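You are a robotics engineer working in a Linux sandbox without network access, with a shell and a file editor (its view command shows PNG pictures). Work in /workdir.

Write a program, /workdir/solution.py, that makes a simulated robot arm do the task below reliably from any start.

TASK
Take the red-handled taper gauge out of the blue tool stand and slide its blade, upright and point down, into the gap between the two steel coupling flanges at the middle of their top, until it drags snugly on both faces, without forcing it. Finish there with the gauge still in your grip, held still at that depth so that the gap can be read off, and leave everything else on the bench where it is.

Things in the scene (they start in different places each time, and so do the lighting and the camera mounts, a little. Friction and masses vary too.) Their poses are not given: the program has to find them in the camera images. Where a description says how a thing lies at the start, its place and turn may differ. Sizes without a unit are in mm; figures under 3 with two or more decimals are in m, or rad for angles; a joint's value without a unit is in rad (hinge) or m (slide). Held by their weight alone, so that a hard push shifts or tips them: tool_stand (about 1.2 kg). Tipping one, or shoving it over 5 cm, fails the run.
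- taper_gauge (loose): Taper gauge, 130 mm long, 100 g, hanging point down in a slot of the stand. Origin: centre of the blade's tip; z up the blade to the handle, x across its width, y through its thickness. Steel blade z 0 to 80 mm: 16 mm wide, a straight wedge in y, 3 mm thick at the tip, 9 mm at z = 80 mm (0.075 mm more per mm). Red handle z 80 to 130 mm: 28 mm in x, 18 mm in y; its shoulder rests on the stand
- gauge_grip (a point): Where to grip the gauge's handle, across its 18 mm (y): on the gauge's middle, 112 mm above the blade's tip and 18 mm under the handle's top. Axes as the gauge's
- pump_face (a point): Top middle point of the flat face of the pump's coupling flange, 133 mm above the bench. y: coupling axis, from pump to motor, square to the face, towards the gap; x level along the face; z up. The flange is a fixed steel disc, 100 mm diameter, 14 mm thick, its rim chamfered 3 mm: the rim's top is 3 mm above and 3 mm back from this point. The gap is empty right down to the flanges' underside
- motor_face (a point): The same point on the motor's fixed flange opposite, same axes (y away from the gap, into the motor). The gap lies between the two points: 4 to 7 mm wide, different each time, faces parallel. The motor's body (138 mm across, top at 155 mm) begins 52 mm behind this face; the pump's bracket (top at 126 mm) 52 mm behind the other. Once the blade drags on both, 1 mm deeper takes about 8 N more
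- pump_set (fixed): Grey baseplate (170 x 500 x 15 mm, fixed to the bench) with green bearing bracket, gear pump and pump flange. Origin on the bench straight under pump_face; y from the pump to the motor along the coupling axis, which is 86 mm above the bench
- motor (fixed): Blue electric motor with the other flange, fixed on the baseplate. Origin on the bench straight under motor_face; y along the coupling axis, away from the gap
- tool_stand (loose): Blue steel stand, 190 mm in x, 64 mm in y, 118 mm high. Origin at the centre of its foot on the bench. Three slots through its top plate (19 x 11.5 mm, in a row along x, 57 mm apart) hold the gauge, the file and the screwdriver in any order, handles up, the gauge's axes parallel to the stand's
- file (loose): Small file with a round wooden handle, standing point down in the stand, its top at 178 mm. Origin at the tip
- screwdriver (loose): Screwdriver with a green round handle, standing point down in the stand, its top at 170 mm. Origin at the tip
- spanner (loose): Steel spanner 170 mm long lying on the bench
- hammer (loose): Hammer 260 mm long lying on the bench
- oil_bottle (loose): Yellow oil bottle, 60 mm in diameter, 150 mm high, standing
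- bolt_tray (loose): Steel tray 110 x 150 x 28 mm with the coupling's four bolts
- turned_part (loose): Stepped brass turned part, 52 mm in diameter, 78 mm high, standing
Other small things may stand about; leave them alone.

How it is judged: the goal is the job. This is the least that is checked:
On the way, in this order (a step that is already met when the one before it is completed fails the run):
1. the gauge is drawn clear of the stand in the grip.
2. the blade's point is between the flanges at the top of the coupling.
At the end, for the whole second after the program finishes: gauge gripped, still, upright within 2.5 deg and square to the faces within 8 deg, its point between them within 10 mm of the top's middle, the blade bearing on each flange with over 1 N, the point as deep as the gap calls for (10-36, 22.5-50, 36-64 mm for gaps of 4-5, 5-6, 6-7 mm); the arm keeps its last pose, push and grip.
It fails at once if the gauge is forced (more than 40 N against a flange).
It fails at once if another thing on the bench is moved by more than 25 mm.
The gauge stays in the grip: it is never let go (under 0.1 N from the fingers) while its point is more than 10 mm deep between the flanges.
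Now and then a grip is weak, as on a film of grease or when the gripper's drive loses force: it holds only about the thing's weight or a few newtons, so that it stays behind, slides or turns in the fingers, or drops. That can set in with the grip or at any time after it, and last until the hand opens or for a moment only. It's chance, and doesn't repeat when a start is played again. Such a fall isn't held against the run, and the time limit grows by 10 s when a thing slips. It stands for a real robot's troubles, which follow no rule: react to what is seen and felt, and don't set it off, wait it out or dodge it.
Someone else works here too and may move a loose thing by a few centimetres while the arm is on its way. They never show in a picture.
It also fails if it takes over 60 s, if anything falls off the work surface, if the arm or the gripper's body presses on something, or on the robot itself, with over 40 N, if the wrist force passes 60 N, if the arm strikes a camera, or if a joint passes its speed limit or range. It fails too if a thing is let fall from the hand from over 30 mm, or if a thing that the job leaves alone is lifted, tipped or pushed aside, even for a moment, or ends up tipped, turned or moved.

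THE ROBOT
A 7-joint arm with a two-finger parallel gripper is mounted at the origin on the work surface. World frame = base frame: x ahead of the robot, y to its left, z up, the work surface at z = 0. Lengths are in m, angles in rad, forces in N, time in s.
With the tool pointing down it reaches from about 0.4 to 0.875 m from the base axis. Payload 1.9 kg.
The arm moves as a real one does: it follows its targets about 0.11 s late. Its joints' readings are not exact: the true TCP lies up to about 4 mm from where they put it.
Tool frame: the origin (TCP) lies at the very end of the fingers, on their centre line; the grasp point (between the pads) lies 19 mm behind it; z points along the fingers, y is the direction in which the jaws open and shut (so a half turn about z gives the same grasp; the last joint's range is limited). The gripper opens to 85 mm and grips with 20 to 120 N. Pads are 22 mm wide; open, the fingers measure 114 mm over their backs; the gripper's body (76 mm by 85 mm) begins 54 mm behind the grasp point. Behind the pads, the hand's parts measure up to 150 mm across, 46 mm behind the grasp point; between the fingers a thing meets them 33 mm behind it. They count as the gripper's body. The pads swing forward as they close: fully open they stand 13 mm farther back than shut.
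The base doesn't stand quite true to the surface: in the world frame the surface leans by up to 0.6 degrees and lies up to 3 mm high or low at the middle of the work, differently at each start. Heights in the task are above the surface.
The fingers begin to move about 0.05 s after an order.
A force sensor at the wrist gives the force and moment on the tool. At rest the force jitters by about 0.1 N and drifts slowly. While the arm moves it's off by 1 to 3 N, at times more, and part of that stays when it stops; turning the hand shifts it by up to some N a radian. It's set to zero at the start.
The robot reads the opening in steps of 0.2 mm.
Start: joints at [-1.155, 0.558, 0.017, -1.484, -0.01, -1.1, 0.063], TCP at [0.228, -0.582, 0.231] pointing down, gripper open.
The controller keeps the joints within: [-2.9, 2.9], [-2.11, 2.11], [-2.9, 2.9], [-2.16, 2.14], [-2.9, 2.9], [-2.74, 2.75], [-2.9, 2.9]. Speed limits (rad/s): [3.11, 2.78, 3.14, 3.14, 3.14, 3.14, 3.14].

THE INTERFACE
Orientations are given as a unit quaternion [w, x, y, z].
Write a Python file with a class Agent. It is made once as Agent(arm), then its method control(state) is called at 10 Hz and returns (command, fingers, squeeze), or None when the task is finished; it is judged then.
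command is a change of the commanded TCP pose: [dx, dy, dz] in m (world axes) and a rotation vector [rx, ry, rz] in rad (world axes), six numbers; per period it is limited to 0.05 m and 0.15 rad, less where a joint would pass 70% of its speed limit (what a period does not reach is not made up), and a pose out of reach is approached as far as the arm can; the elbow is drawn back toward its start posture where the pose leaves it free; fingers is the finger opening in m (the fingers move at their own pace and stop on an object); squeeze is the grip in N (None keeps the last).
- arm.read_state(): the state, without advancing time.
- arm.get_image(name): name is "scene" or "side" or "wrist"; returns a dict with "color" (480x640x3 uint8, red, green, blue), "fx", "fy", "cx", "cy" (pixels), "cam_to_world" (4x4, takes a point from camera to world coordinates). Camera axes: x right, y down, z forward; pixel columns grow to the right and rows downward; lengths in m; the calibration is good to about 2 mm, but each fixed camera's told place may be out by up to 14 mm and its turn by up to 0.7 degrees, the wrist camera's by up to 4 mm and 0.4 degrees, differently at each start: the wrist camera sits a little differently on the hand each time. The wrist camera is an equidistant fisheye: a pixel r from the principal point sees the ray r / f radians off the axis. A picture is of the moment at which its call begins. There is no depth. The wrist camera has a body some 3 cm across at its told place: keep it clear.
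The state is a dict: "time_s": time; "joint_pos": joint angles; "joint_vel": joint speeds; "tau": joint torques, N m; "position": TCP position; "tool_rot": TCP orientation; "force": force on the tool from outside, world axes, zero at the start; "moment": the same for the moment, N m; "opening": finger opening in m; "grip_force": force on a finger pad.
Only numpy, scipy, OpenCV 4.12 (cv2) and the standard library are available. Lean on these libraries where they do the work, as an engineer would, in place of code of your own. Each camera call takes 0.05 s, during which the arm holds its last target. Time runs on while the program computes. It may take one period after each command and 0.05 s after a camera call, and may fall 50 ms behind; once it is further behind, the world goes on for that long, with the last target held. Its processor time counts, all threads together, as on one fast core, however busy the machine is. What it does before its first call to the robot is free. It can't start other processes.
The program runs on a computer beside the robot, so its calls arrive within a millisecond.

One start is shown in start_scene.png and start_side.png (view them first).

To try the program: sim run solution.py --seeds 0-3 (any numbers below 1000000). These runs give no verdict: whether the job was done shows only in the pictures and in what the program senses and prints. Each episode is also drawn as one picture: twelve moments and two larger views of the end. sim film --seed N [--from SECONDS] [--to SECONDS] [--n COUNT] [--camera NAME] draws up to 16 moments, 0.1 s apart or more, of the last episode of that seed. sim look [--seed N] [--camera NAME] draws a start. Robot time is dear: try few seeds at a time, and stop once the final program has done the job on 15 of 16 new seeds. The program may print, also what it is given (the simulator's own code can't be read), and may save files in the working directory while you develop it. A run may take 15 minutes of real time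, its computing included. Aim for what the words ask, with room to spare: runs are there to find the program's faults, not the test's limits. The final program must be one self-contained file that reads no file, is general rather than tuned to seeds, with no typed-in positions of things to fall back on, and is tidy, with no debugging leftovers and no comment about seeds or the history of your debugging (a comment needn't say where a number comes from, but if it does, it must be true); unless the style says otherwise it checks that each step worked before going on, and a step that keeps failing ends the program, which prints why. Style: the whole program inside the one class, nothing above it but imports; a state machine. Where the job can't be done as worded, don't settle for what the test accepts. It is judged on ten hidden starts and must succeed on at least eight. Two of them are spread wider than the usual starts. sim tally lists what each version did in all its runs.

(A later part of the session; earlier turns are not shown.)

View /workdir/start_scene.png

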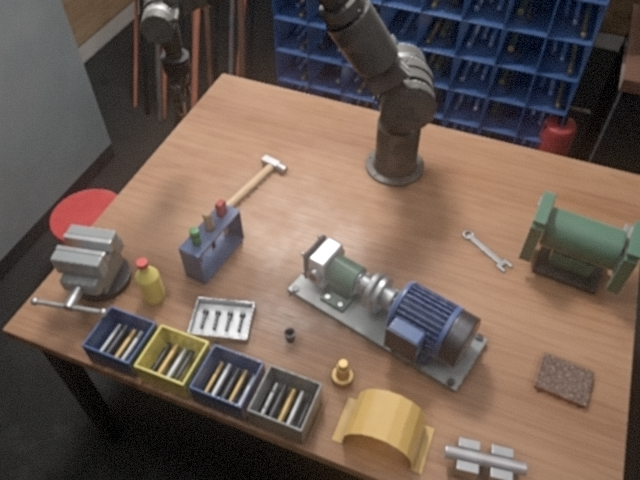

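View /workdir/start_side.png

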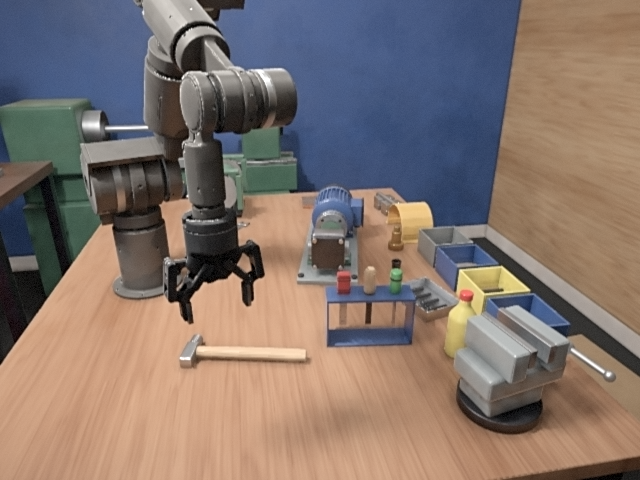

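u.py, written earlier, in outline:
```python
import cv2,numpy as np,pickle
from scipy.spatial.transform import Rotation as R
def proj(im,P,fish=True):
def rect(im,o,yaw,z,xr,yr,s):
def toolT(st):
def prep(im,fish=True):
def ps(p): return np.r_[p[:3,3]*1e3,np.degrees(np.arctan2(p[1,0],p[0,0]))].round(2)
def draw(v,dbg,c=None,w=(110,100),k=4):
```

```bash
cd /workdir; python3 -c "
from u import *
l,ims,C,F0=pickle.load(open('d/e2_4.pkl','rb'))
for i in range(1,len(l)):
    st,p,tag,q=l[i]
    if tag=='carry' and i%2==0: print(round(st['time_s'],2),st['position'],round(np.hypot(*st['position'][:2]),3),((st['position']-l[i-1][1])*1e3).round(1),st['joint_pos'].round(2),st['force'].round(1))
"
cat > solution.py <<'E'
import cv2
import numpy as np
from scipy.ndimage import gaussian_filter1d
from scipy.optimize import least_squares
from scipy.spatial.transform import Rotation


class Agent:
    """Draws the taper gauge from its stand and seats it between the coupling flanges.

    A state machine: each state is a generator that yields one command per control period
    and returns the name of the next state. Poses are 4x4 matrices; units are m, rad and N.
    The gauge's pose in the hand, `held`, is (x, y, z, pitch) of its grip point in the tool's
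    axes, counted from the grasp point, with z towards the blade's tip.
    """

    STAND_TOP = 0.118
    GRIP_HEIGHT = 0.150        # the gauge's grip point above the bench while it hangs in the stand
    GRIP_TO_TIP = 0.112
    GRASP_BACK = 0.019         # the grasp point behind the TCP
    AXIS_HEIGHT = 0.086
    FACE_TOP = 0.133
    CARRY_HEIGHT = 0.215       # the blade's tip above the bench on the way
    SENSOR_TO_TCP = 0.205
    MIN_RADIUS = 0.38

    WIDE_OPEN = 0.085
    AROUND_HANDLE = 0.042
    SQUEEZE = 70.0
    HARD_SQUEEZE = 120.0
    WEAK_GRIP = 15.0

    FEED = 0.0005              # per period, into the gap
    FIRST_DRAG = 1.5
    SNUG_PUSH = 3.0
    MAX_ATTEMPTS = 4

    def __init__(self, arm):
        self.arm = arm
        self.state = "survey"
        self.running = None
        self.failures = {}
        self.sensed = None
        self.target = None
        self.fingers, self.squeeze = self.WIDE_OPEN, self.SQUEEZE
        self.camera_shift = np.zeros(3)
        self.calibrated = False
        self.slot = self.coupling = self.held = self.grip_pose = self.tare = None

    def control(self, state):
        self.sensed = state
        if self.target is None:
            self.target = self.tool_pose(state)
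        while self.state != "finished":
            self.running = self.running or getattr(self, self.state)()
            try:
                return next(self.running), self.fingers, self.squeeze
            except StopIteration as end:
                self.state, self.running = end.value, None
        return None

    def retry(self, state, why):
        """Go to `state` after a failed step, or stop if that failure keeps coming back."""
        self.failures[why] = self.failures.get(why, 0) + 1
        if self.failures[why] >= self.MAX_ATTEMPTS:
            return self.give_up(f"{why}, {self.MAX_ATTEMPTS} times")
        print(f"{self.sensed['time_s']:.1f} s: {why}; going to {state}")
        return state

    def give_up(self, why):
        print(f"Stopped in {self.state}: {why}")
        return "finished"

    # States

    def survey(self):
        """Find the gauge and the coupling roughly, with the fixed cameras."""
        yield from self.rise_to(0.28, settle=0)
        scene, side = self.look("scene"), self.look("side")
        coupling = self.spot_coupling(scene)
        slot = self.spot_gauge(scene, side)
        if coupling is None or slot is None:
            return self.retry("survey", "the gauge or the coupling is not in the fixed cameras' pictures")
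        self.slot, self.coupling = slot, self.facing_out(coupling)
        return "find_gauge"

    def find_gauge(self):
        """Measure the gauge's place with the wrist camera straight above it."""
        yield from self.rise_to(0.23, settle=0)
        self.fingers = self.WIDE_OPEN
        yield from self.move(self.within_reach(self.hand_at(self.slot, [-0.05, 0.023, 0.25])), settle=3)
        view = self.look()
        if not self.calibrated:
            view = self.calibrate_camera(view)
        slot = self.spot_gauge(view)
        slot = None if slot is None else self.fit_slot(view, slot)
        if slot is None:
            return self.retry("survey", "the wrist camera does not find the gauge in the stand")
        self.slot = slot
        return "grip"

    def grip(self):
        """Come down round the handle, checking twice that it is still there, and close."""
        self.fingers, self.squeeze = self.AROUND_HANDLE, self.SQUEEZE
        for height, speed, tolerance in ((0.19, 0.3, 0.006), (self.GRIP_HEIGHT - self.GRASP_BACK, 0.12, 0.003)):
            if not (yield from self.move(self.hand_at(self.slot, [0, 0, height]), speed, guard=12.0)):
                return self.retry("find_gauge", "the hand met something on its way down")
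            slot = self.fit_slot(self.look(), self.slot)
            if slot is None or np.linalg.norm((slot - self.slot)[:2, 3]) > tolerance:
                return self.retry("find_gauge", "the gauge is no longer where it was")
            self.slot = slot
        yield from self.move(self.hand_at(self.slot, [0, 0, height]), settle=1)
        self.fingers = 0.0
        yield from self.wait(6)
        self.grip_pose = self.tool_pose(self.sensed)
        self.held = self.fit_held(self.look(), np.zeros(4))
        if self.held is None or not self.holding() or self.sensed["grip_force"] < self.WEAK_GRIP:
            return self.retry("release", "no firm grip on the handle")
        return "draw"

    def release(self):
        """Let go of the gauge hanging in the stand."""
        self.fingers = self.AROUND_HANDLE
        yield from self.wait(5)
        return "grip"

    def draw(self):
        """Lift the gauge straight out of its slot, watching that it comes along."""
        start = self.held
        for lift, speed in ((0.015, 0.06), (0.060, 0.12), (self.CARRY_HEIGHT - 0.038, 0.2)):
            yield from self.move(self.frame([0, 0, lift]) @ self.grip_pose, speed, settle=1)
            held = self.fit_held(self.look(), self.held)
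            if held is None or not self.holding():
                return self.retry("find_gauge", "the gauge stayed behind or fell")
            self.held = held
            if lift < 0.08 and (self.slipped(start) or self.sensed["grip_force"] < self.WEAK_GRIP):
                yield from self.move(self.frame([0, 0, held[2] - start[2]]) @ self.grip_pose, 0.1, guard=8.0)
                return self.retry("release", "the grip is weak")
        return "carry"

    def carry(self):
        """Take the gauge to the coupling and measure gap and blade in one picture."""
        for place in ([-0.075, 0.023, self.CARRY_HEIGHT], [-0.055, 0.023, 0.165]):
            yield from self.move(self.within_reach(self.tip_at(place)), settle=3)
            view = self.look()
            if not self.follow_gauge(view, blade=True):
                return "lost"
            coupling = self.spot_coupling(view)
            coupling = None if coupling is None else self.fit_coupling(view, coupling)
            if coupling is None:
                return self.retry("carry", "the wrist camera does not find the flanges")
            self.coupling = self.facing_out(coupling)
        return "aim"

    def aim(self):
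        """Hold the tip just over the gap and line it up by sight."""
        hover = [0, 0, self.FACE_TOP + 0.011]
        if not (yield from self.move(self.tip_at(hover), 0.2, guard=8.0)):
            return self.retry("withdraw", "the blade met something above the gap")
        view, before = self.look(), self.held
        if not self.follow_gauge(view):
            return "lost"
        if self.slipped(before):
            return self.retry("withdraw", "the gauge moved in the fingers")
        coupling = self.fit_gap(view, self.coupling, 0.004)
        if coupling is None:
            return self.retry("withdraw", "the gap is not under the blade")
        self.coupling = coupling
        yield from self.move(self.tip_at(hover), settle=2)
        samples = []
        for _ in range(4):
            yield from self.wait(1)
            samples.append(np.r_[self.sensed["force"], self.sensed["moment"]])
        self.tare = np.mean(samples, axis=0)
        return "insert"

    def insert(self):
        """Feed the blade down, giving way sideways, until it starts to drag."""
        dragging = 0
        while dragging < 2:
            push, side = self.contact()
            if not self.holding():
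                return "lost"
            if abs(side) > 10 or self.depth() > 0.075 or (push > 6 and self.depth() < 0.006):
                return self.retry("withdraw", "the blade did not find the gap")
            sliding = push - 0.3 * abs(side)
            dragging = dragging + 1 if sliding > self.FIRST_DRAG and self.depth() > 0.006 else 0
            yield self.feed(0.0 if dragging or abs(side) > 3 or push > 3 else self.FEED, side)
        return "seat"

    def seat(self):
        """Ease the blade on until it bears snugly and evenly on both faces."""
        for _ in range(14):
            readings = []
            for _ in range(4):
                yield from self.wait(1)
                readings.append(self.contact())
            push, side = np.mean(readings[1:], axis=0)
            before = self.held
            if not self.follow_gauge(self.look()):
                return "lost"
            riding_up = self.held[2] < before[2] - 0.001
            if abs(side) < 2.0 and (push > self.SNUG_PUSH or (riding_up and push > 1.0)):
                return "verify"
            yield self.feed(np.clip(0.0003 * (self.SNUG_PUSH + 0.7 - push), 0, 0.001), side)
        return self.retry("withdraw", "the blade does not get snug")

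    def verify(self):
        """Check that the gauge rests upright, gripped and wedged at a plausible depth."""
        yield from self.wait(10)
        if not self.follow_gauge(self.look()):
            return "lost"
        lean = np.arccos(-self.gauge_pose()[2, 2])
        if lean > np.radians(1.8) or not 0.009 < self.depth() < 0.064:
            return self.retry("withdraw", "the gauge is not seated properly")
        push, side = self.contact()
        if push < 1.0 or abs(side) > 3.0:
            return self.retry("seat", "the blade does not bear evenly")
        print(f"Seated {1e3 * self.depth():.1f} mm deep, push {push:.1f} N, side force {side:.1f} N")
        return "finished"

    def withdraw(self):
        """Pull the blade straight up, clear of the coupling."""
        yield from self.rise_to(self.target[2, 3] + max(self.depth(), 0) + 0.035, speed=0.06)
        return "carry"

    def lost(self):
        yield from self.wait(1)
        return self.give_up("the gauge fell from the hand")

    # Motion and touch

    def command(self, pose):
        """The command that takes the arm's target to `pose`."""
        turn = Rotation.from_matrix(pose[:3, :3] @ self.target[:3, :3].T).as_rotvec()
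        step = np.r_[pose[:3, 3] - self.target[:3, 3], turn]
        self.target = pose
        return step

    def wait(self, periods):
        for _ in range(periods):
            yield np.zeros(6)

    def move(self, goal, speed=0.4, settle=4, guard=np.inf):
        """Go smoothly to `goal`, arcing round the base; False if a force over `guard` stopped it."""
        start, force = self.target, self.sensed["force"]
        turn = Rotation.from_matrix(goal[:3, :3] @ start[:3, :3].T).as_rotvec()
        a, b = (np.array([np.hypot(*p[:2, 3]), np.arctan2(p[1, 3], p[0, 3]), p[2, 3]]) for p in (start, goal))
        length = np.linalg.norm((b - a) * [1, max(a[0], b[0]), 1])
        duration = max(1.5 * length / speed, 1.3 * np.linalg.norm(turn), np.sqrt(5 * length), 0.2)
        periods = int(np.ceil(10 * duration))
        for i in range(1, periods + settle + 1):
            u = min(i / periods, 1.0)
            u = u * u * (3 - 2 * u)
            radius, bearing, height = a + u * (b - a)
            pose = self.frame([radius * np.cos(bearing), radius * np.sin(bearing), height])
            pose[:3, :3] = Rotation.from_rotvec(u * turn).as_matrix() @ start[:3, :3]
            yield self.command(pose)
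            if np.linalg.norm(self.sensed["force"] - force) > guard:
                yield self.command(self.tool_pose(self.sensed))
                return False
        reached = self.tool_pose(self.sensed)
        if settle >= 3 and np.linalg.norm((reached - goal)[:3, 3]) > 0.008:
            self.target = reached    # the controller dropped the part it could not reach
        return True

    def rise_to(self, height, speed=0.3, settle=4):
        if height > self.target[2, 3]:
            yield from self.move(self.frame([0, 0, height - self.target[2, 3]]) @ self.target, speed, settle)

    def feed(self, down, side_force):
        """One small step down the gap, yielding to the force across it."""
        give = np.clip(0.00008 * (side_force - np.clip(side_force, -0.15, 0.15)), -0.0004, 0.0004)
        return self.command(self.frame(give * self.coupling[:3, 1] - [0, 0, down]) @ self.target)

    def contact(self):
        """The flanges' force on the blade: (upward, across the gap); the latter from the quieter moment."""
        wrench = np.r_[self.sensed["force"], self.sensed["moment"]] - self.tare
        lever = self.sensed["position"][2] + self.SENSOR_TO_TCP - self.FACE_TOP
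        return wrench[2], wrench[3:] @ self.coupling[:3, 0] / lever

    def holding(self):
        return 0.014 < self.sensed["opening"] < 0.022

    def slipped(self, before):
        return abs(self.held[2] - before[2]) > 0.002 or abs(self.held[3] - before[3]) > np.radians(1.5)

    def follow_gauge(self, view, blade=False):
        """Update the gauge's pose in the hand, gripping harder if it slips; False if it is gone."""
        before, held = self.held, self.fit_held(view, self.held, blade)
        if held is None or not self.holding():
            return False
        self.held = held
        if self.slipped(before) or self.sensed["grip_force"] < self.WEAK_GRIP:
            self.squeeze = self.HARD_SQUEEZE
        return True

    # Poses

    @staticmethod
    def frame(origin, yaw=0.0, pitch=0.0, roll=0.0):
        pose = np.eye(4)
        pose[:3, :3] = Rotation.from_euler("ZYX", [yaw, pitch, roll]).as_matrix()
        pose[:3, 3] = origin
        return pose

    @staticmethod
    def apply(pose, points):
        return np.asarray(points) @ pose[:3, :3].T + pose[:3, 3]

    @staticmethod
    def tool_pose(state):
        pose = np.eye(4)
        pose[:3, :3] = Rotation.from_quat(np.roll(state["tool_rot"], -1)).as_matrix()
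        pose[:3, 3] = state["position"]
        return pose

    def facing_out(self, pose):
        """`pose` or its half turn, whichever has x away from the base: the last joint stays mid-range."""
        return pose if pose[:2, 0] @ pose[:2, 3] > 0 else pose @ self.frame([0, 0, 0], np.pi)

    def hand_at(self, pose, offset):
        return self.facing_out(pose) @ self.frame(offset, roll=np.pi)

    def within_reach(self, pose):
        outward = np.r_[pose[:2, 3], 0]
        return self.frame(outward * max(self.MIN_RADIUS / np.linalg.norm(outward) - 1, 0)) @ pose

    def in_hand(self, held):
        return self.frame(held[:3] - [0, 0, self.GRASP_BACK], pitch=held[3])

    def tip_at(self, place):
        """The tool pose that holds the gauge upright with its tip at `place` in the coupling's frame."""
        return self.hand_at(self.coupling, np.add(place, [0, 0, self.GRIP_TO_TIP])) @ np.linalg.inv(self.in_hand(self.held))

    def gauge_pose(self):
        return self.tool_pose(self.sensed) @ self.in_hand(self.held)

    def depth(self):
        return self.coupling[2, 3] + self.FACE_TOP - self.apply(self.gauge_pose(), [0, 0, self.GRIP_TO_TIP])[2]

    # Pictures

    def look(self, camera="wrist"):
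        tool = self.tool_pose(self.arm.read_state())
        view = dict(self.arm.get_image(camera), tool=tool, fisheye=camera == "wrist")
        view["lab"] = cv2.cvtColor(view["color"].astype(np.float32) / 255, cv2.COLOR_RGB2Lab)
        return self.shift_camera(view, self.camera_shift) if view["fisheye"] else view

    def shift_camera(self, view, shift):
        return dict(view, cam_to_world=self.frame(view["tool"][:3, :3] @ shift) @ view["cam_to_world"])

    @staticmethod
    def project(view, points):
        pose = view["cam_to_world"]
        p = (points - pose[:3, 3]) @ pose[:3, :3]
        if view["fisheye"]:
            r = np.hypot(p[..., 0], p[..., 1]) + 1e-12
            scale = np.arctan2(r, p[..., 2]) / r
        else:
            scale = 1.0 / np.maximum(p[..., 2], 1e-3)
        return p[..., :2] * scale[..., None] * [view["fx"], view["fy"]] + [view["cx"], view["cy"]]

    @staticmethod
    def back_project(view, pixel, height):
        uv = (np.asarray(pixel) - [view["cx"], view["cy"]]) / [view["fx"], view["fy"]]
        angle = np.linalg.norm(uv)
        ray = np.r_[uv * np.sinc(angle / np.pi), np.cos(angle)] if view["fisheye"] else np.r_[uv, 1.0]
        pose = view["cam_to_world"]
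        ray = pose[:3, :3] @ ray
        return pose[:3, 3] + ray * (height - pose[2, 3]) / min(ray[2], -1e-3)

    @staticmethod
    def sample(image, pixels):
        rows = pixels.reshape(-1, pixels.shape[-2], 2).astype(np.float32)
        values = cv2.remap(image, rows, None, cv2.INTER_LINEAR, borderMode=cv2.BORDER_REPLICATE)
        return values.reshape(pixels.shape[:-1] + image.shape[2:])

    @staticmethod
    def redness(lab):
        return lab[..., 1] - 0.7 * np.abs(lab[..., 2])

    def tint(self, lab, colour):
        """How clearly Lab values show a paint colour, from 0 to 1."""
        a, b = lab[..., 1], lab[..., 2]
        if colour == "red":
            return np.clip((self.redness(lab) - 4) / 10, 0, 1) * (b > -8)
        if colour == "green":
            return np.clip((-a - 1.5) / 6, 0, 1) * (b < 14 - 0.8 * a)
        if colour == "blue":
            return np.clip((-b - 2) / 8, 0, 1)
        return np.clip((b - 1.5 * a - 12) / 10, 0, 1) * (b > 22)

    # Finding things by colour

    def blobs(self, view, colour, height, smallest, largest=np.inf):
        """The centres of a colour's patches within reach, taken to lie at `height`; areas in m2."""
        mask = (self.tint(view["lab"], colour) > 0.4).astype(np.uint8)
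        mask = cv2.morphologyEx(mask, cv2.MORPH_CLOSE, np.ones((3, 3), np.uint8))
        _, _, stats, centres = cv2.connectedComponentsWithStats(mask)
        found = []
        for count, centre in zip(stats[1:, cv2.CC_STAT_AREA], centres[1:]):
            if count >= 6:
                point, right, below = (self.back_project(view, centre + d, height) for d in ([0, 0], [1, 0], [0, 1]))
                area = count * np.linalg.norm(np.cross(right - point, below - point))
                if smallest < area < largest and 0.25 < np.hypot(*point[:2]) < 0.95:
                    found.append(point)
        return found

    def colours(self, view, pose, low, high):
        """The Lab colours seen at a lattice of points filling a box."""
        points = np.stack(np.meshgrid(*np.linspace(low, high, 5).T), -1).reshape(1, -1, 3)
        return self.sample(view["lab"], self.project(view, self.apply(pose, points)))[0]

    def spot_gauge(self, *views):
        """The bench pose under a red handle on a blue plate, x towards the green handle beside it."""
        best, best_score = None, 0.0
        for view in views:
            height = self.STAND_TOP + (0.045 if view["fisheye"] else 0.03)
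            greens = self.blobs(view, "green", height, 4e-5, 6e-3)
            for red in self.blobs(view, "red", height, 4e-5, 6e-3):
                for green in greens:
                    apart = green - red
                    miss = np.abs(np.linalg.norm(apart) - np.array([0.057, 0.114])).min()
                    if miss > 0.025:
                        continue
                    pose = self.frame([*red[:2], 0], np.arctan2(apart[1], apart[0]))
                    plate = self.colours(view, pose, [-0.03, -0.028, self.STAND_TOP], [0.09, 0.028, self.STAND_TOP])
                    under = self.colours(view, pose, [-0.02, -0.02, 0.07], [0.02, 0.02, 0.11])
                    score = (plate[:, 2] < 5).mean() - self.tint(under, "yellow").mean() - 15 * miss
                    if score > best_score:
                        best, best_score = pose, score
            if best_score > 0.3:
                break
        return best

    def spot_coupling(self, view):
        """The bench pose under bare steel between a green bracket and a blue motor, y towards the motor."""
        best, best_score = None, 0.2
        blues = self.blobs(view, "blue", 0.12, 4e-3)
        for green in self.blobs(view, "green", 0.10, 1e-3):
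            for blue in blues:
                axis = (blue - green)[:2]
                if not 0.17 < np.linalg.norm(axis) < 0.31:
                    continue
                pose = self.frame([*(green[:2] + 0.40 * axis), 0], np.arctan2(-axis[0], axis[1]))
                pump, bracket, hubs, motor = (
                    self.colours(view, pose, [-half, y0, z], [half, y1, z]) for half, y0, y1, z in
                    ((0.03, -0.19, -0.15, 0.12), (0.02, -0.12, -0.07, 0.11),
                     (0.02, -0.03, 0.03, 0.11), (0.045, 0.09, 0.20, 0.13)))
                steel = np.prod([(np.hypot(p[:, 1], p[:, 2]) < 10).mean() + 0.2 for p in (pump, hubs)])
                score = steel * self.tint(bracket, "green").mean() * self.tint(motor, "blue").mean()
                if score > best_score:
                    best, best_score = pose, score
        return best

    # Measuring things by their edges

    @staticmethod
    def line(start, end, pieces=1):
        """A straight edge as short runs of points."""
        return np.linspace(start, end, 8 * pieces).reshape(pieces, 8, 3)

    def rim_points(self, radius, angle, y):
        return np.stack(np.broadcast_arrays(radius * np.sin(angle), y, self.AXIS_HEIGHT + radius * np.cos(angle)), -1)

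    def arc(self, radius, y, eye, pieces):
        """The side of a circle round the coupling axis that faces `eye`."""
        middle = np.arctan2(eye[0], eye[2] - self.AXIS_HEIGHT)
        return self.rim_points(radius, np.linspace(middle - 1, middle + 1, 8 * pieces).reshape(pieces, 8), y)

    def flanks(self, radius, y0, y1, eye, pieces):
        """The outline of a cylinder round the coupling axis, seen from `eye`."""
        middle = np.arctan2(eye[0], eye[2] - self.AXIS_HEIGHT)
        span = np.arccos(radius / np.hypot(eye[0], eye[2] - self.AXIS_HEIGHT))
        return np.concatenate([self.line(self.rim_points(radius, a, y0), self.rim_points(radius, a, y1), pieces)
                               for a in (middle - span, middle + span)])

    def fit_edges(self, view, image, model, spread, floor, polarity=None):
        """Fit model(x), runs of edge points in the world, to the edges in `image`.

        x starts at zero and is searched over +-spread by voting, then polished by robust least
        squares. Edges weaker than `floor` a pixel are ignored; `polarity`, if given, is how the
        image changes from a run's left to its right. Returns x and which runs were found.
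        """
        spread = np.array(spread, float)
        x = np.zeros(len(spread))
        for share in (1.0, 0.25):
            pixels = self.project(view, model(x * spread))
            along = np.gradient(pixels, axis=1)
            normal = along[..., ::-1] * [-1, 1] / (np.linalg.norm(along, axis=-1, keepdims=True) + 1e-9)
            slopes = np.stack([((self.project(view, model((x + 0.01 * unit) * spread)) - pixels) * normal)
                               .sum(-1).mean(-1) / 0.01 for unit in np.eye(len(x))], axis=1)
            reach = int(min(share * np.abs(slopes).sum(1).max(), 60)) + 4
            offsets = np.arange(-reach, reach + 0.1, 0.5)
            profile = self.sample(image, pixels[:, :, None] + offsets[:, None] * normal[:, :, None]).mean(1)
            change = np.atleast_3d(2 * gaussian_filter1d(profile, 1.6, axis=1, order=1))
            if polarity is None:
                strength = np.linalg.norm(change, axis=-1)
            else:
                strength = np.maximum((change * np.atleast_2d(polarity)[:, None]).sum(-1), 0)
            strength *= ((pixels > 2) & (pixels < np.array(image.shape[1::-1]) - 3)).all(axis=(1, 2))[:, None]
            vote = strength / (strength + 2 * floor)

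            rows = np.arange(len(vote))
            counts = np.clip(share * np.abs(slopes).max(0), 1, (30000 ** (1 / len(x)) - 1) / 2).astype(int)
            grid = np.stack(np.meshgrid(*[np.linspace(-share, share, 2 * n + 1) for n in counts]), -1)
            grid = grid.reshape(-1, len(x))
            index = np.clip(np.rint(2 * (grid @ slopes.T + reach)).astype(int), 0, len(offsets) - 1)
            step = grid[(vote[rows, index].sum(1) - 0.1 * ((x + grid) ** 2).sum(1)).argmax()]

            near = np.abs(offsets - (slopes @ step)[:, None]) <= 2.0
            peak = np.clip((strength * near).argmax(1), 1, len(offsets) - 2)
            before, top, after = (strength[rows, peak + k] for k in (-1, 0, 1))
            found = (top >= np.maximum(before, after)) & (top > floor)
            seen = offsets[peak] + found * 0.25 * (after - before) / np.maximum(2 * top - before - after, 1e-6)
            weight = found * np.sqrt(vote[rows, peak])
            step = least_squares(lambda d: np.r_[weight * (slopes @ d - seen), 0.3 * (x + d)], step,
                                 loss="soft_l1", f_scale=0.4, max_nfev=15).x
            x = x + step
        return x * spread, found & (np.abs(slopes @ step - seen) < 1.2)

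    def calibrate_camera(self, view):
        """Correct the wrist camera's place on the hand from the outline of the wide-open pads."""
        runs = []
        for side in (-1, 1):
            y, z = side * self.sensed["opening"] / 2, -0.014
            runs += [edge[:, ::side] for edge in (self.line([0.0085, y + side * 0.006, z], [0.0085, y + side * 0.001, z]),
                                                  self.line([0.006, y, z], [-0.008, y, z], 3),
                                                  self.line([-0.011, y, z - 0.003], [-0.011, y, z - 0.021], 3))]
        pads = np.concatenate(runs)
        shift, found = self.fit_edges(view, np.log(view["lab"][..., 0] + 10),
                                      lambda x: self.apply(view["tool"], pads - x), [0.006] * 3, 0.05, 1)
        if found.mean() < 0.75:
            return view
        self.camera_shift, self.calibrated = shift, True
        return self.shift_camera(view, shift)

    def fit_slot(self, view, pose):
        """Refine spot_gauge's pose on the top plate's sides and the handle's top; None if they don't fit."""
        plate = np.concatenate([self.line([-0.034, y, self.STAND_TOP], [0.092, y, self.STAND_TOP], 8)
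                                for y in (-0.032, 0.032)])
        x, sides = self.fit_edges(view, view["lab"] * np.float32([0.3, 1, 1]),
                                  lambda x: self.apply(pose @ self.frame([0, x[0], x[1]], x[2]), plate),
                                  [0.012, 0.010, 0.15], 1.5)
        pose = pose @ self.frame([0, x[0], x[1]], x[2])
        corners = np.array([[1, 1, 1], [-1, 1, 1], [-1, -1, 1], [1, -1, 1], [1, 1, 1]]) * [0.0133, 0.0084, 0.1665]
        top = np.concatenate([self.line(0.85 * a + 0.15 * b, 0.15 * a + 0.85 * b, 2)
                              for a, b in zip(corners[1:], corners)])
        x, handle = self.fit_edges(view, view["lab"][..., 1], lambda x: self.apply(pose, top + [*x, 0]),
                                   [0.010, 0.003], 1.0, 1)
        pose = pose @ self.frame([*x, 0])
        red = self.tint(self.colours(view, pose, corners[2], corners[0]), "red").mean()
        return pose if sides.mean() > 0.3 and handle.mean() > 0.3 and red > 0.3 else None

    def fit_coupling(self, view, pose):
        """Refine spot_coupling's pose on the baseplate's sides and the round parts' outlines."""
        eye = self.apply(np.linalg.inv(pose), view["cam_to_world"][:3, 3])
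        runs = [self.line([x, -0.21, 0.015], [x, 0.06, 0.015], 12) for x in (-0.0844, 0.0844)]
        runs.append(self.flanks(0.040, -0.125, -0.062, eye, 4))
        runs += [self.flanks(0.0265, side * 0.021, side * 0.043, eye, 2) for side in (-1, 1)]
        runs = np.concatenate(runs)
        x, found = self.fit_edges(view, view["lab"] * np.float32([0.4, 1, 1]),
                                  lambda x: self.apply(pose @ self.frame([x[0], 0, x[1]], x[2]), runs),
                                  [0.025, 0.008, 0.10], 0.7)
        return self.fit_gap(view, pose @ self.frame([x[0], 0, x[1]], x[2]), 0.018) if found.mean() > 0.4 else None

    def fit_gap(self, view, pose, spread):
        """Slide `pose` along the coupling axis onto the middle of the gap; None if the rims don't fit."""
        eye = self.apply(np.linalg.inv(pose), view["cam_to_world"][:3, 3])

        def rims(x):
            middle, half_gap = x[0], 0.0026 + x[1]
            return self.apply(pose, np.concatenate([
                self.arc(radius, middle + side * (half_gap + back), eye, pieces) for side in (-1, 1)
                for radius, back, pieces in ((0.047, 0, 8), (0.050, 0.003, 8), (0.0495, 0.014, 8), (0.0265, 0.042, 4))]))

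        x, found = self.fit_edges(view, view["lab"], rims, [spread, 0.001], 0.8)
        return pose @ self.frame([0, x[0], 0]) if found.mean() > 0.35 else None

    def fit_held(self, view, held, blade=False):
        """The gauge's pose in the hand from the handle's two ends, and the blade if it is in the clear."""
        lab = view["lab"]
        inside = np.concatenate([np.linspace([0.014, y, 0.027], [0.014, y, -0.015], 8) for y in (-0.004, 0.002)]
                                + [np.linspace([0.010, y, -0.017], [-0.012, y, -0.017], 5) for y in (-0.004, 0.0)])
        outside = np.array([[x, y, z] for y in (-0.004, 0.0) for x, z in
                            ((0.014, 0.031), (0.014, 0.034), (0.014, 0.038), (-0.0155, -0.017), (-0.018, -0.017), (-0.021, -0.017))])
        slides, pitches = np.arange(-0.018, 0.0361, 0.001), np.radians(np.arange(-40, 41, 2))
        turned = np.stack([self.apply(self.in_hand(np.r_[held[:2], 0, p]), np.r_[inside, outside]) for p in pitches])
        points = turned + slides[:, None, None, None] * [0, 0, 1]
        red = self.tint(self.sample(lab, self.project(view, self.apply(view["tool"], points))), "red")
        score = red[..., :len(inside)].mean(-1) - red[..., len(inside):].mean(-1)
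        score -= 2 * np.abs(slides - held[2])[:, None] + 0.15 * np.abs(pitches - held[3])
        if score.max() < 0.3:
            return None
        i, j = np.unravel_index(score.argmax(), score.shape)
        held = np.r_[held[:2], slides[i], pitches[j]]

        runs = [self.line([0.014, -0.006, 0.0288], [0.014, 0.006, 0.0288], 3),
                self.line([-0.0133, 0.002, -0.0168], [-0.0133, -0.006, -0.0168], 3)]
        polarity, free, spread = [[1, 0]] * 6, [2, 3], [0.003, 0.07]
        if blade:
            runs += [self.line([0.008, -0.0037, 0.053], [0.008, -0.0016, 0.110], 4),
                     self.line([0.008, 0.0016, 0.110], [0.008, 0.0037, 0.053], 4),
                     self.line([0.008, -0.001, 0.1115], [0.008, 0.001, 0.1115], 2)]
            polarity, free, spread = polarity + [[0, -1]] * 10, [0, 1, 2, 3], [0.001, 0.002, 0.003, 0.07]
        runs, axes = np.concatenate(runs), np.eye(4)[free]
        x, found = self.fit_edges(view, np.dstack([self.redness(lab), lab[..., 2]]),
                                  lambda x: self.apply(view["tool"] @ self.in_hand(held + x @ axes), runs),
                                  spread, 0.8, polarity)
        return held + x @ axes
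E
cat > dv.py <<'E'
from u import *
import solution
class D(solution.Agent):
    def __init__(s): super().__init__(None); s.dbg=[]
    def fit_edges(s,view,image,model,*a):
        x,f=super().fit_edges(view,image,model,*a); s.dbg.append((model(x),f)); s.lastx=x; return x,f
E
cat > t5.py <<'E'
from dv import *
import time
A=D(); out=[]
for f in ('d/e2_3.pkl','d/e2_4.pkl'):
  l,ims,C,F0=pickle.load(open(f,'rb')); h=np.zeros(4)
  for k in 'h0 h1 h2 c0 c1 c2 c3 i20 i40 i60 i80 end'.split():
    v=prep2(ims[k]); A.dbg=[]; t=time.time(); h=A.fit_held(v,h,k in('c0','c1')); print(k,h*[1e3,1e3,1e3,57.3],A.dbg[-1][1].astype(int),round(time.time()-t,3))
    if k in('h0','h2','c1','end'): out.append(draw(v,A.dbg,v['tool'][:3,3]+[0,0,0],(50,100),4))
  for k in 'c0 c1 c2 c3'.split():
    v=prep2(ims[k]); A.dbg=[]
    q=A.fit_coupling(v,A.spot_coupling(v)) if k!='c3' else A.fit_gap(v,q,.004)
    print(k,ps(np.linalg.inv(C)@q),[d[1].mean().round(2) for d in A.dbg],5.2+2e3*A.lastx[1])
  v=prep2(ims['g0']); q=A.spot_gauge(v)
  for k in 'g0 g1 g2 g3'.split():
    v=prep2(ims[k]); A.dbg=[]; q=A.fit_slot(v,q); print(k,ps(q),[d[1].mean().round(2) for d in A.dbg])
cv2.imwrite('m.png',np.vstack([np.hstack(out[:4]),np.hstack(out[4:])]))
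E
python3 t5.py
```

View /workdir/m.png

```text
8.85 [ 0.402 -0.406  0.293] 0.572 [0.1 0.3 1.3] [-0.73  0.41 -0.   -1.55  0.   -1.17 -0.75] [-0.1  0.5 -1.2]
9.15 [ 0.403 -0.405  0.294] 0.572 [  1.6 -11.3   2.5] [-0.73  0.41  0.   -1.55  0.   -1.17 -0.75] [ 0.9 -1.9 -0.9]
9.35 [ 0.403 -0.38   0.293] 0.554 [  2.8 -20.4   1.9] [-0.7   0.38 -0.   -1.6   0.   -1.15 -0.71] [ 1.1  0.5 -0.3]
9.55 [ 0.401 -0.337  0.293] 0.523 [  3.1 -29.1   3.1] [-0.63  0.33 -0.01 -1.68  0.   -1.13 -0.64] [ 1.3 -0.1 -2.2]
9.75 [ 0.398 -0.278  0.292] 0.486 [  3.7 -35.2   3.5] [-0.53  0.26 -0.01 -1.78  0.   -1.1  -0.53] [ 1.3 -1.  -1.9]
9.95 [ 0.393 -0.211  0.291] 0.446 [  2.1 -40.7   4. ] [-0.41  0.19 -0.01 -1.88  0.   -1.07 -0.38] [-0.4 -1.3 -1.4]
10.15 [ 0.391 -0.135  0.29 ] 0.413 [  2.8 -40.6   4. ] [-0.27  0.13  0.02 -1.96  0.   -1.05 -0.2 ] [-0.3  0.4 -1.6]
10.35 [ 0.387 -0.059  0.288] 0.392 [  2.9 -39.4   4.1] [-0.13  0.08  0.06 -2.02 -0.   -1.04  0.01] [ 0.1 -0.1 -1.4]
10.55 [0.384 0.014 0.287] 0.384 [  2.7 -36.    4.1] [ 0.01  0.06  0.12 -2.05 -0.   -1.03  0.22] [ 0.7  1.3 -1.9]
10.75 [0.38  0.078 0.286] 0.388 [  1.5 -30.3   4.6] [ 0.13  0.05  0.17 -2.05 -0.01 -1.03  0.41] [ 1.   1.8 -1.1]
10.95 [0.372 0.128 0.283] 0.393 [ -4.2 -24.4   2. ] [ 0.22  0.07  0.21 -2.05 -0.01 -1.03  0.55] [-0.   0.2 -0.6]
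11.15 [0.371 0.163 0.282] 0.405 [ -4.1 -13.7   1.5] [ 0.3   0.09  0.22 -2.03 -0.02 -1.03  0.64] [-0.4  1.4 -1.3]
11.35 [0.372 0.18  0.281] 0.413 [-2.8  0.7  1.4] [ 0.34  0.1   0.22 -2.01 -0.02 -1.03  0.68] [-0.4  1.  -1.3]
11.55 [0.374 0.179 0.281] 0.415 [-0.6 -0.4  1. ] [ 0.36  0.11  0.19 -2.   -0.03 -1.03  0.68] [ 0.1  0.4 -0.9]
11.8 [0.375 0.179 0.281] 0.415 [0.3 0.9 5.1] [ 0.39  0.12  0.16 -2.   -0.03 -1.03  0.68] [-0.3  0.9 -0.6]
12.0 [0.379 0.175 0.27 ] 0.417 [ 5.2  5.8 14.5] [ 0.4   0.13  0.13 -2.01 -0.03 -0.99  0.71] [0.1 0.1 0.2]
12.2 [0.375 0.166 0.253] 0.41 [ 1.6 -1.1  2. ] [ 0.42  0.15  0.1  -2.04 -0.02 -0.95  0.74] [ 0.5 -0.6 -1.2]
12.4 [0.374 0.166 0.252] 0.409 [ 0.  -0.8  1. ] [ 0.43  0.15  0.08 -2.04 -0.02 -0.95  0.74] [ 0.1  0.5 -0.7]
12.6 [0.372 0.165 0.251] 0.407 [-1.6 -1.4 -0.1] [ 0.45  0.16  0.06 -2.04 -0.01 -0.95  0.74] [-0.2  0.  -1.3]
12.85 [0.372 0.165 0.25 ] 0.407 [-6.4 -0.9  0.7] [ 0.46  0.16  0.05 -2.04 -0.01 -0.95  0.74] [-0.5  1.3 -0.4]
13.05 [0.387 0.166 0.247] 0.421 [-11.6   3.9   4.5] [ 0.46  0.19  0.03 -2.01 -0.01 -0.94  0.71] [ 0.   1.2 -0.5]
13.25 [0.401 0.161 0.24 ] 0.433 [-1.6  0.7 -0.6] [ 0.45  0.22  0.02 -1.99 -0.01 -0.94  0.69] [ 0.4  1.1 -0.9]
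13.45 [0.404 0.158 0.241] 0.434 [ 0.6 -2.4  0.1] [ 0.45  0.22  0.01 -1.98 -0.   -0.94  0.68] [-0.4  0.  -1.1]
13.65 [0.404 0.159 0.242] 0.434 [ 0.7 -1.8  1. ] [ 0.46  0.22 -0.   -1.98 -0.   -0.94  0.68] [ 0.1  0.4 -0.8]
13.9 [0.404 0.16  0.243] 0.434 [-1.8  2.2  2.5] [ 0.47  0.22 -0.01 -1.98  0.   -0.94  0.67] [ 0.2  0.8 -0.9]
14.1 [0.411 0.153 0.24 ] 0.438 [-7.9 11.2  3.5] [ 0.46  0.24 -0.03 -1.97  0.01 -0.93  0.64] [ 0.8  0.5 -0.9]
14.3 [0.424 0.136 0.235] 0.445 [-3.3  4.   1.3] [ 0.42  0.26 -0.04 -1.95  0.01 -0.93  0.59] [ 1.   0.7 -1.4]
14.5 [0.427 0.131 0.234] 0.447 [ 0.2 -0.9  0.5] [ 0.42  0.27 -0.05 -1.95  0.02 -0.93  0.58] [-0.1  0.3 -1.1]
14.7 [0.428 0.129 0.235] 0.447 [ 0.8 -2.6  1. ] [ 0.42  0.27 -0.06 -1.95  0.02 -0.93  0.58] [ 0.2  0.4 -0.9]
14.9 [0.428 0.13  0.235] 0.447 [ 0.6 -1.5  1.4] [ 0.42  0.27 -0.06 -1.95  0.02 -0.93  0.58] [ 0.   0.5 -0.8]
15.25 [0.427 0.131 0.235] 0.447 [ 0.2 -0.3  0.9] [ 0.43  0.27 -0.07 -1.94  0.02 -0.93  0.57] [-0.1  0.5 -1.2]
15.45 [0.427 0.131 0.235] 0.447 [ 0.2 -0.3  0.9] [ 0.43  0.27 -0.07 -1.94  0.02 -0.93  0.57] [ 0.   0.3 -0.8]
h0 [ 0.     0.     1.618 -0.338] [1 1 1 1 1 1] 0.024
h1 [0.    0.    1.612 0.036] [1 1 1 1 1 1] 0.017
h2 [ 0.     0.     2.077 -0.217] [1 1 1 1 1 1] 0.015
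c0 [ 0.202  0.14   2.059 -1.049] [1 1 1 1 1 1 1 1 1 1 1 1 1 1 1 1] 0.017
c1 [ 0.337  0.227  1.831 -0.955] [1 1 1 1 1 1 1 1 1 1 1 1 1 1 1 1] 0.019
c2 [ 0.337  0.227  1.923 -1.56 ] [1 1 1 1 1 1] 0.015
c3 [ 0.337  0.227  2.038 -1.24 ] [1 1 1 1 1 1] 0.018
i20 [ 0.337  0.227  2.033 -1.35 ] [1 1 1 1 1 1] 0.015
i40 [ 0.337  0.227  2.017 -1.449] [1 1 1 1 1 1] 0.015
i60 [ 0.337  0.227  2.008 -1.468] [1 1 1 1 1 1] 0.018
i80 [ 0.337  0.227  2.008 -1.61 ] [1 1 1 1 1 1] 0.017
end [ 0.337  0.227  2.031 -1.376] [1 1 1 1 1 1] 0.015
c0 [ 0.28  0.16 -0.48  0.04] [np.float64(0.72), np.float64(0.77)] 3.560888636587896
c1 [-0.18 -0.02 -1.58  0.18] [np.float64(0.6), np.float64(0.8)] 3.9743690509128387
c2 [ 0.19  0.31 -1.6   0.17] [np.float64(0.68), np.float64(0.8)] 3.566246383536738
c3 [ 0.19  1.06 -1.6   0.17] [np.float64(0.62)] 4.028442720761011
g0 [ 542.57 -394.49   -0.13 -172.08] [np.float64(1.0), np.float64(1.0)]
g1 [ 543.39 -395.11   -0.83 -172.18] [np.float64(1.0), np.float64(1.0)]
g2 [ 544.16 -394.73   -0.64 -172.19] [np.float64(1.0), np.float64(0.62)]
g3 [ 543.28 -395.12   -1.76 -172.29] [np.float64(0.62), np.float64(0.75)]
h0 [ 0.     0.     1.247 -0.642] [1 1 1 1 1 1] 0.018
h1 [ 0.     0.     1.216 -0.635] [1 1 1 1 1 1] 0.017
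h2 [0.    0.    1.166 0.208] [1 1 1 1 1 1] 0.017
c0 [ 0.879  0.336  0.157 -0.696] [1 1 1 1 1 1 1 1 1 1 1 1 1 1 1 1] 0.021
c1 [-0.046  0.14   1.234 -0.325] [1 1 1 1 1 1 1 1 1 1 1 1 1 1 1 1] 0.02
c2 [-0.046  0.14   1.31  -0.53 ] [1 1 1 1 1 1] 0.017
c3 [-0.046  0.14   1.312 -0.317] [1 1 1 1 1 1] 0.016
i20 [-0.046  0.14   1.342 -0.332] [1 1 1 1 1 1] 0.016
i40 [-0.046  0.14   1.333 -0.321] [1 1 1 1 1 1] 0.016
i60 [-0.046  0.14   1.312 -0.366] [1 1 1 1 1 1] 0.017
i80 [-0.046  0.14   1.279 -0.302] [1 1 1 1 1 1] 0.016
end [-0.046  0.14   1.265 -0.211] [1 1 1 1 1 1] 0.016
c0 [ 0.18 -0.03  4.37 -0.08] [np.float64(0.95), np.float64(0.57)] 5.3886820915381355
c1 [0.08 0.04 3.92 0.01] [np.float64(0.9), np.float64(0.68)] 4.972305317201809
c2 [ 0.36  0.88  4.07 -0.07] [np.float64(0.88), np.float64(0.7)] 5.058304776843596
c3 [ 0.36  1.58  4.07 -0.07] [np.float64(0.59)] 5.56429632114471
g0 [ 400.3  -406.49   -4.02    1.17] [np.float64(1.0), np.float64(0.88)]
g1 [ 401.67 -406.9    -3.97    1.12] [np.float64(1.0), np.float64(1.0)]
g2 [ 401.44 -406.36   -4.09    1.15] [np.float64(1.0), np.float64(0.75)]
g3 [ 401.88 -406.41   -4.38    1.2 ] [np.float64(0.81), np.float64(0.62)]
```

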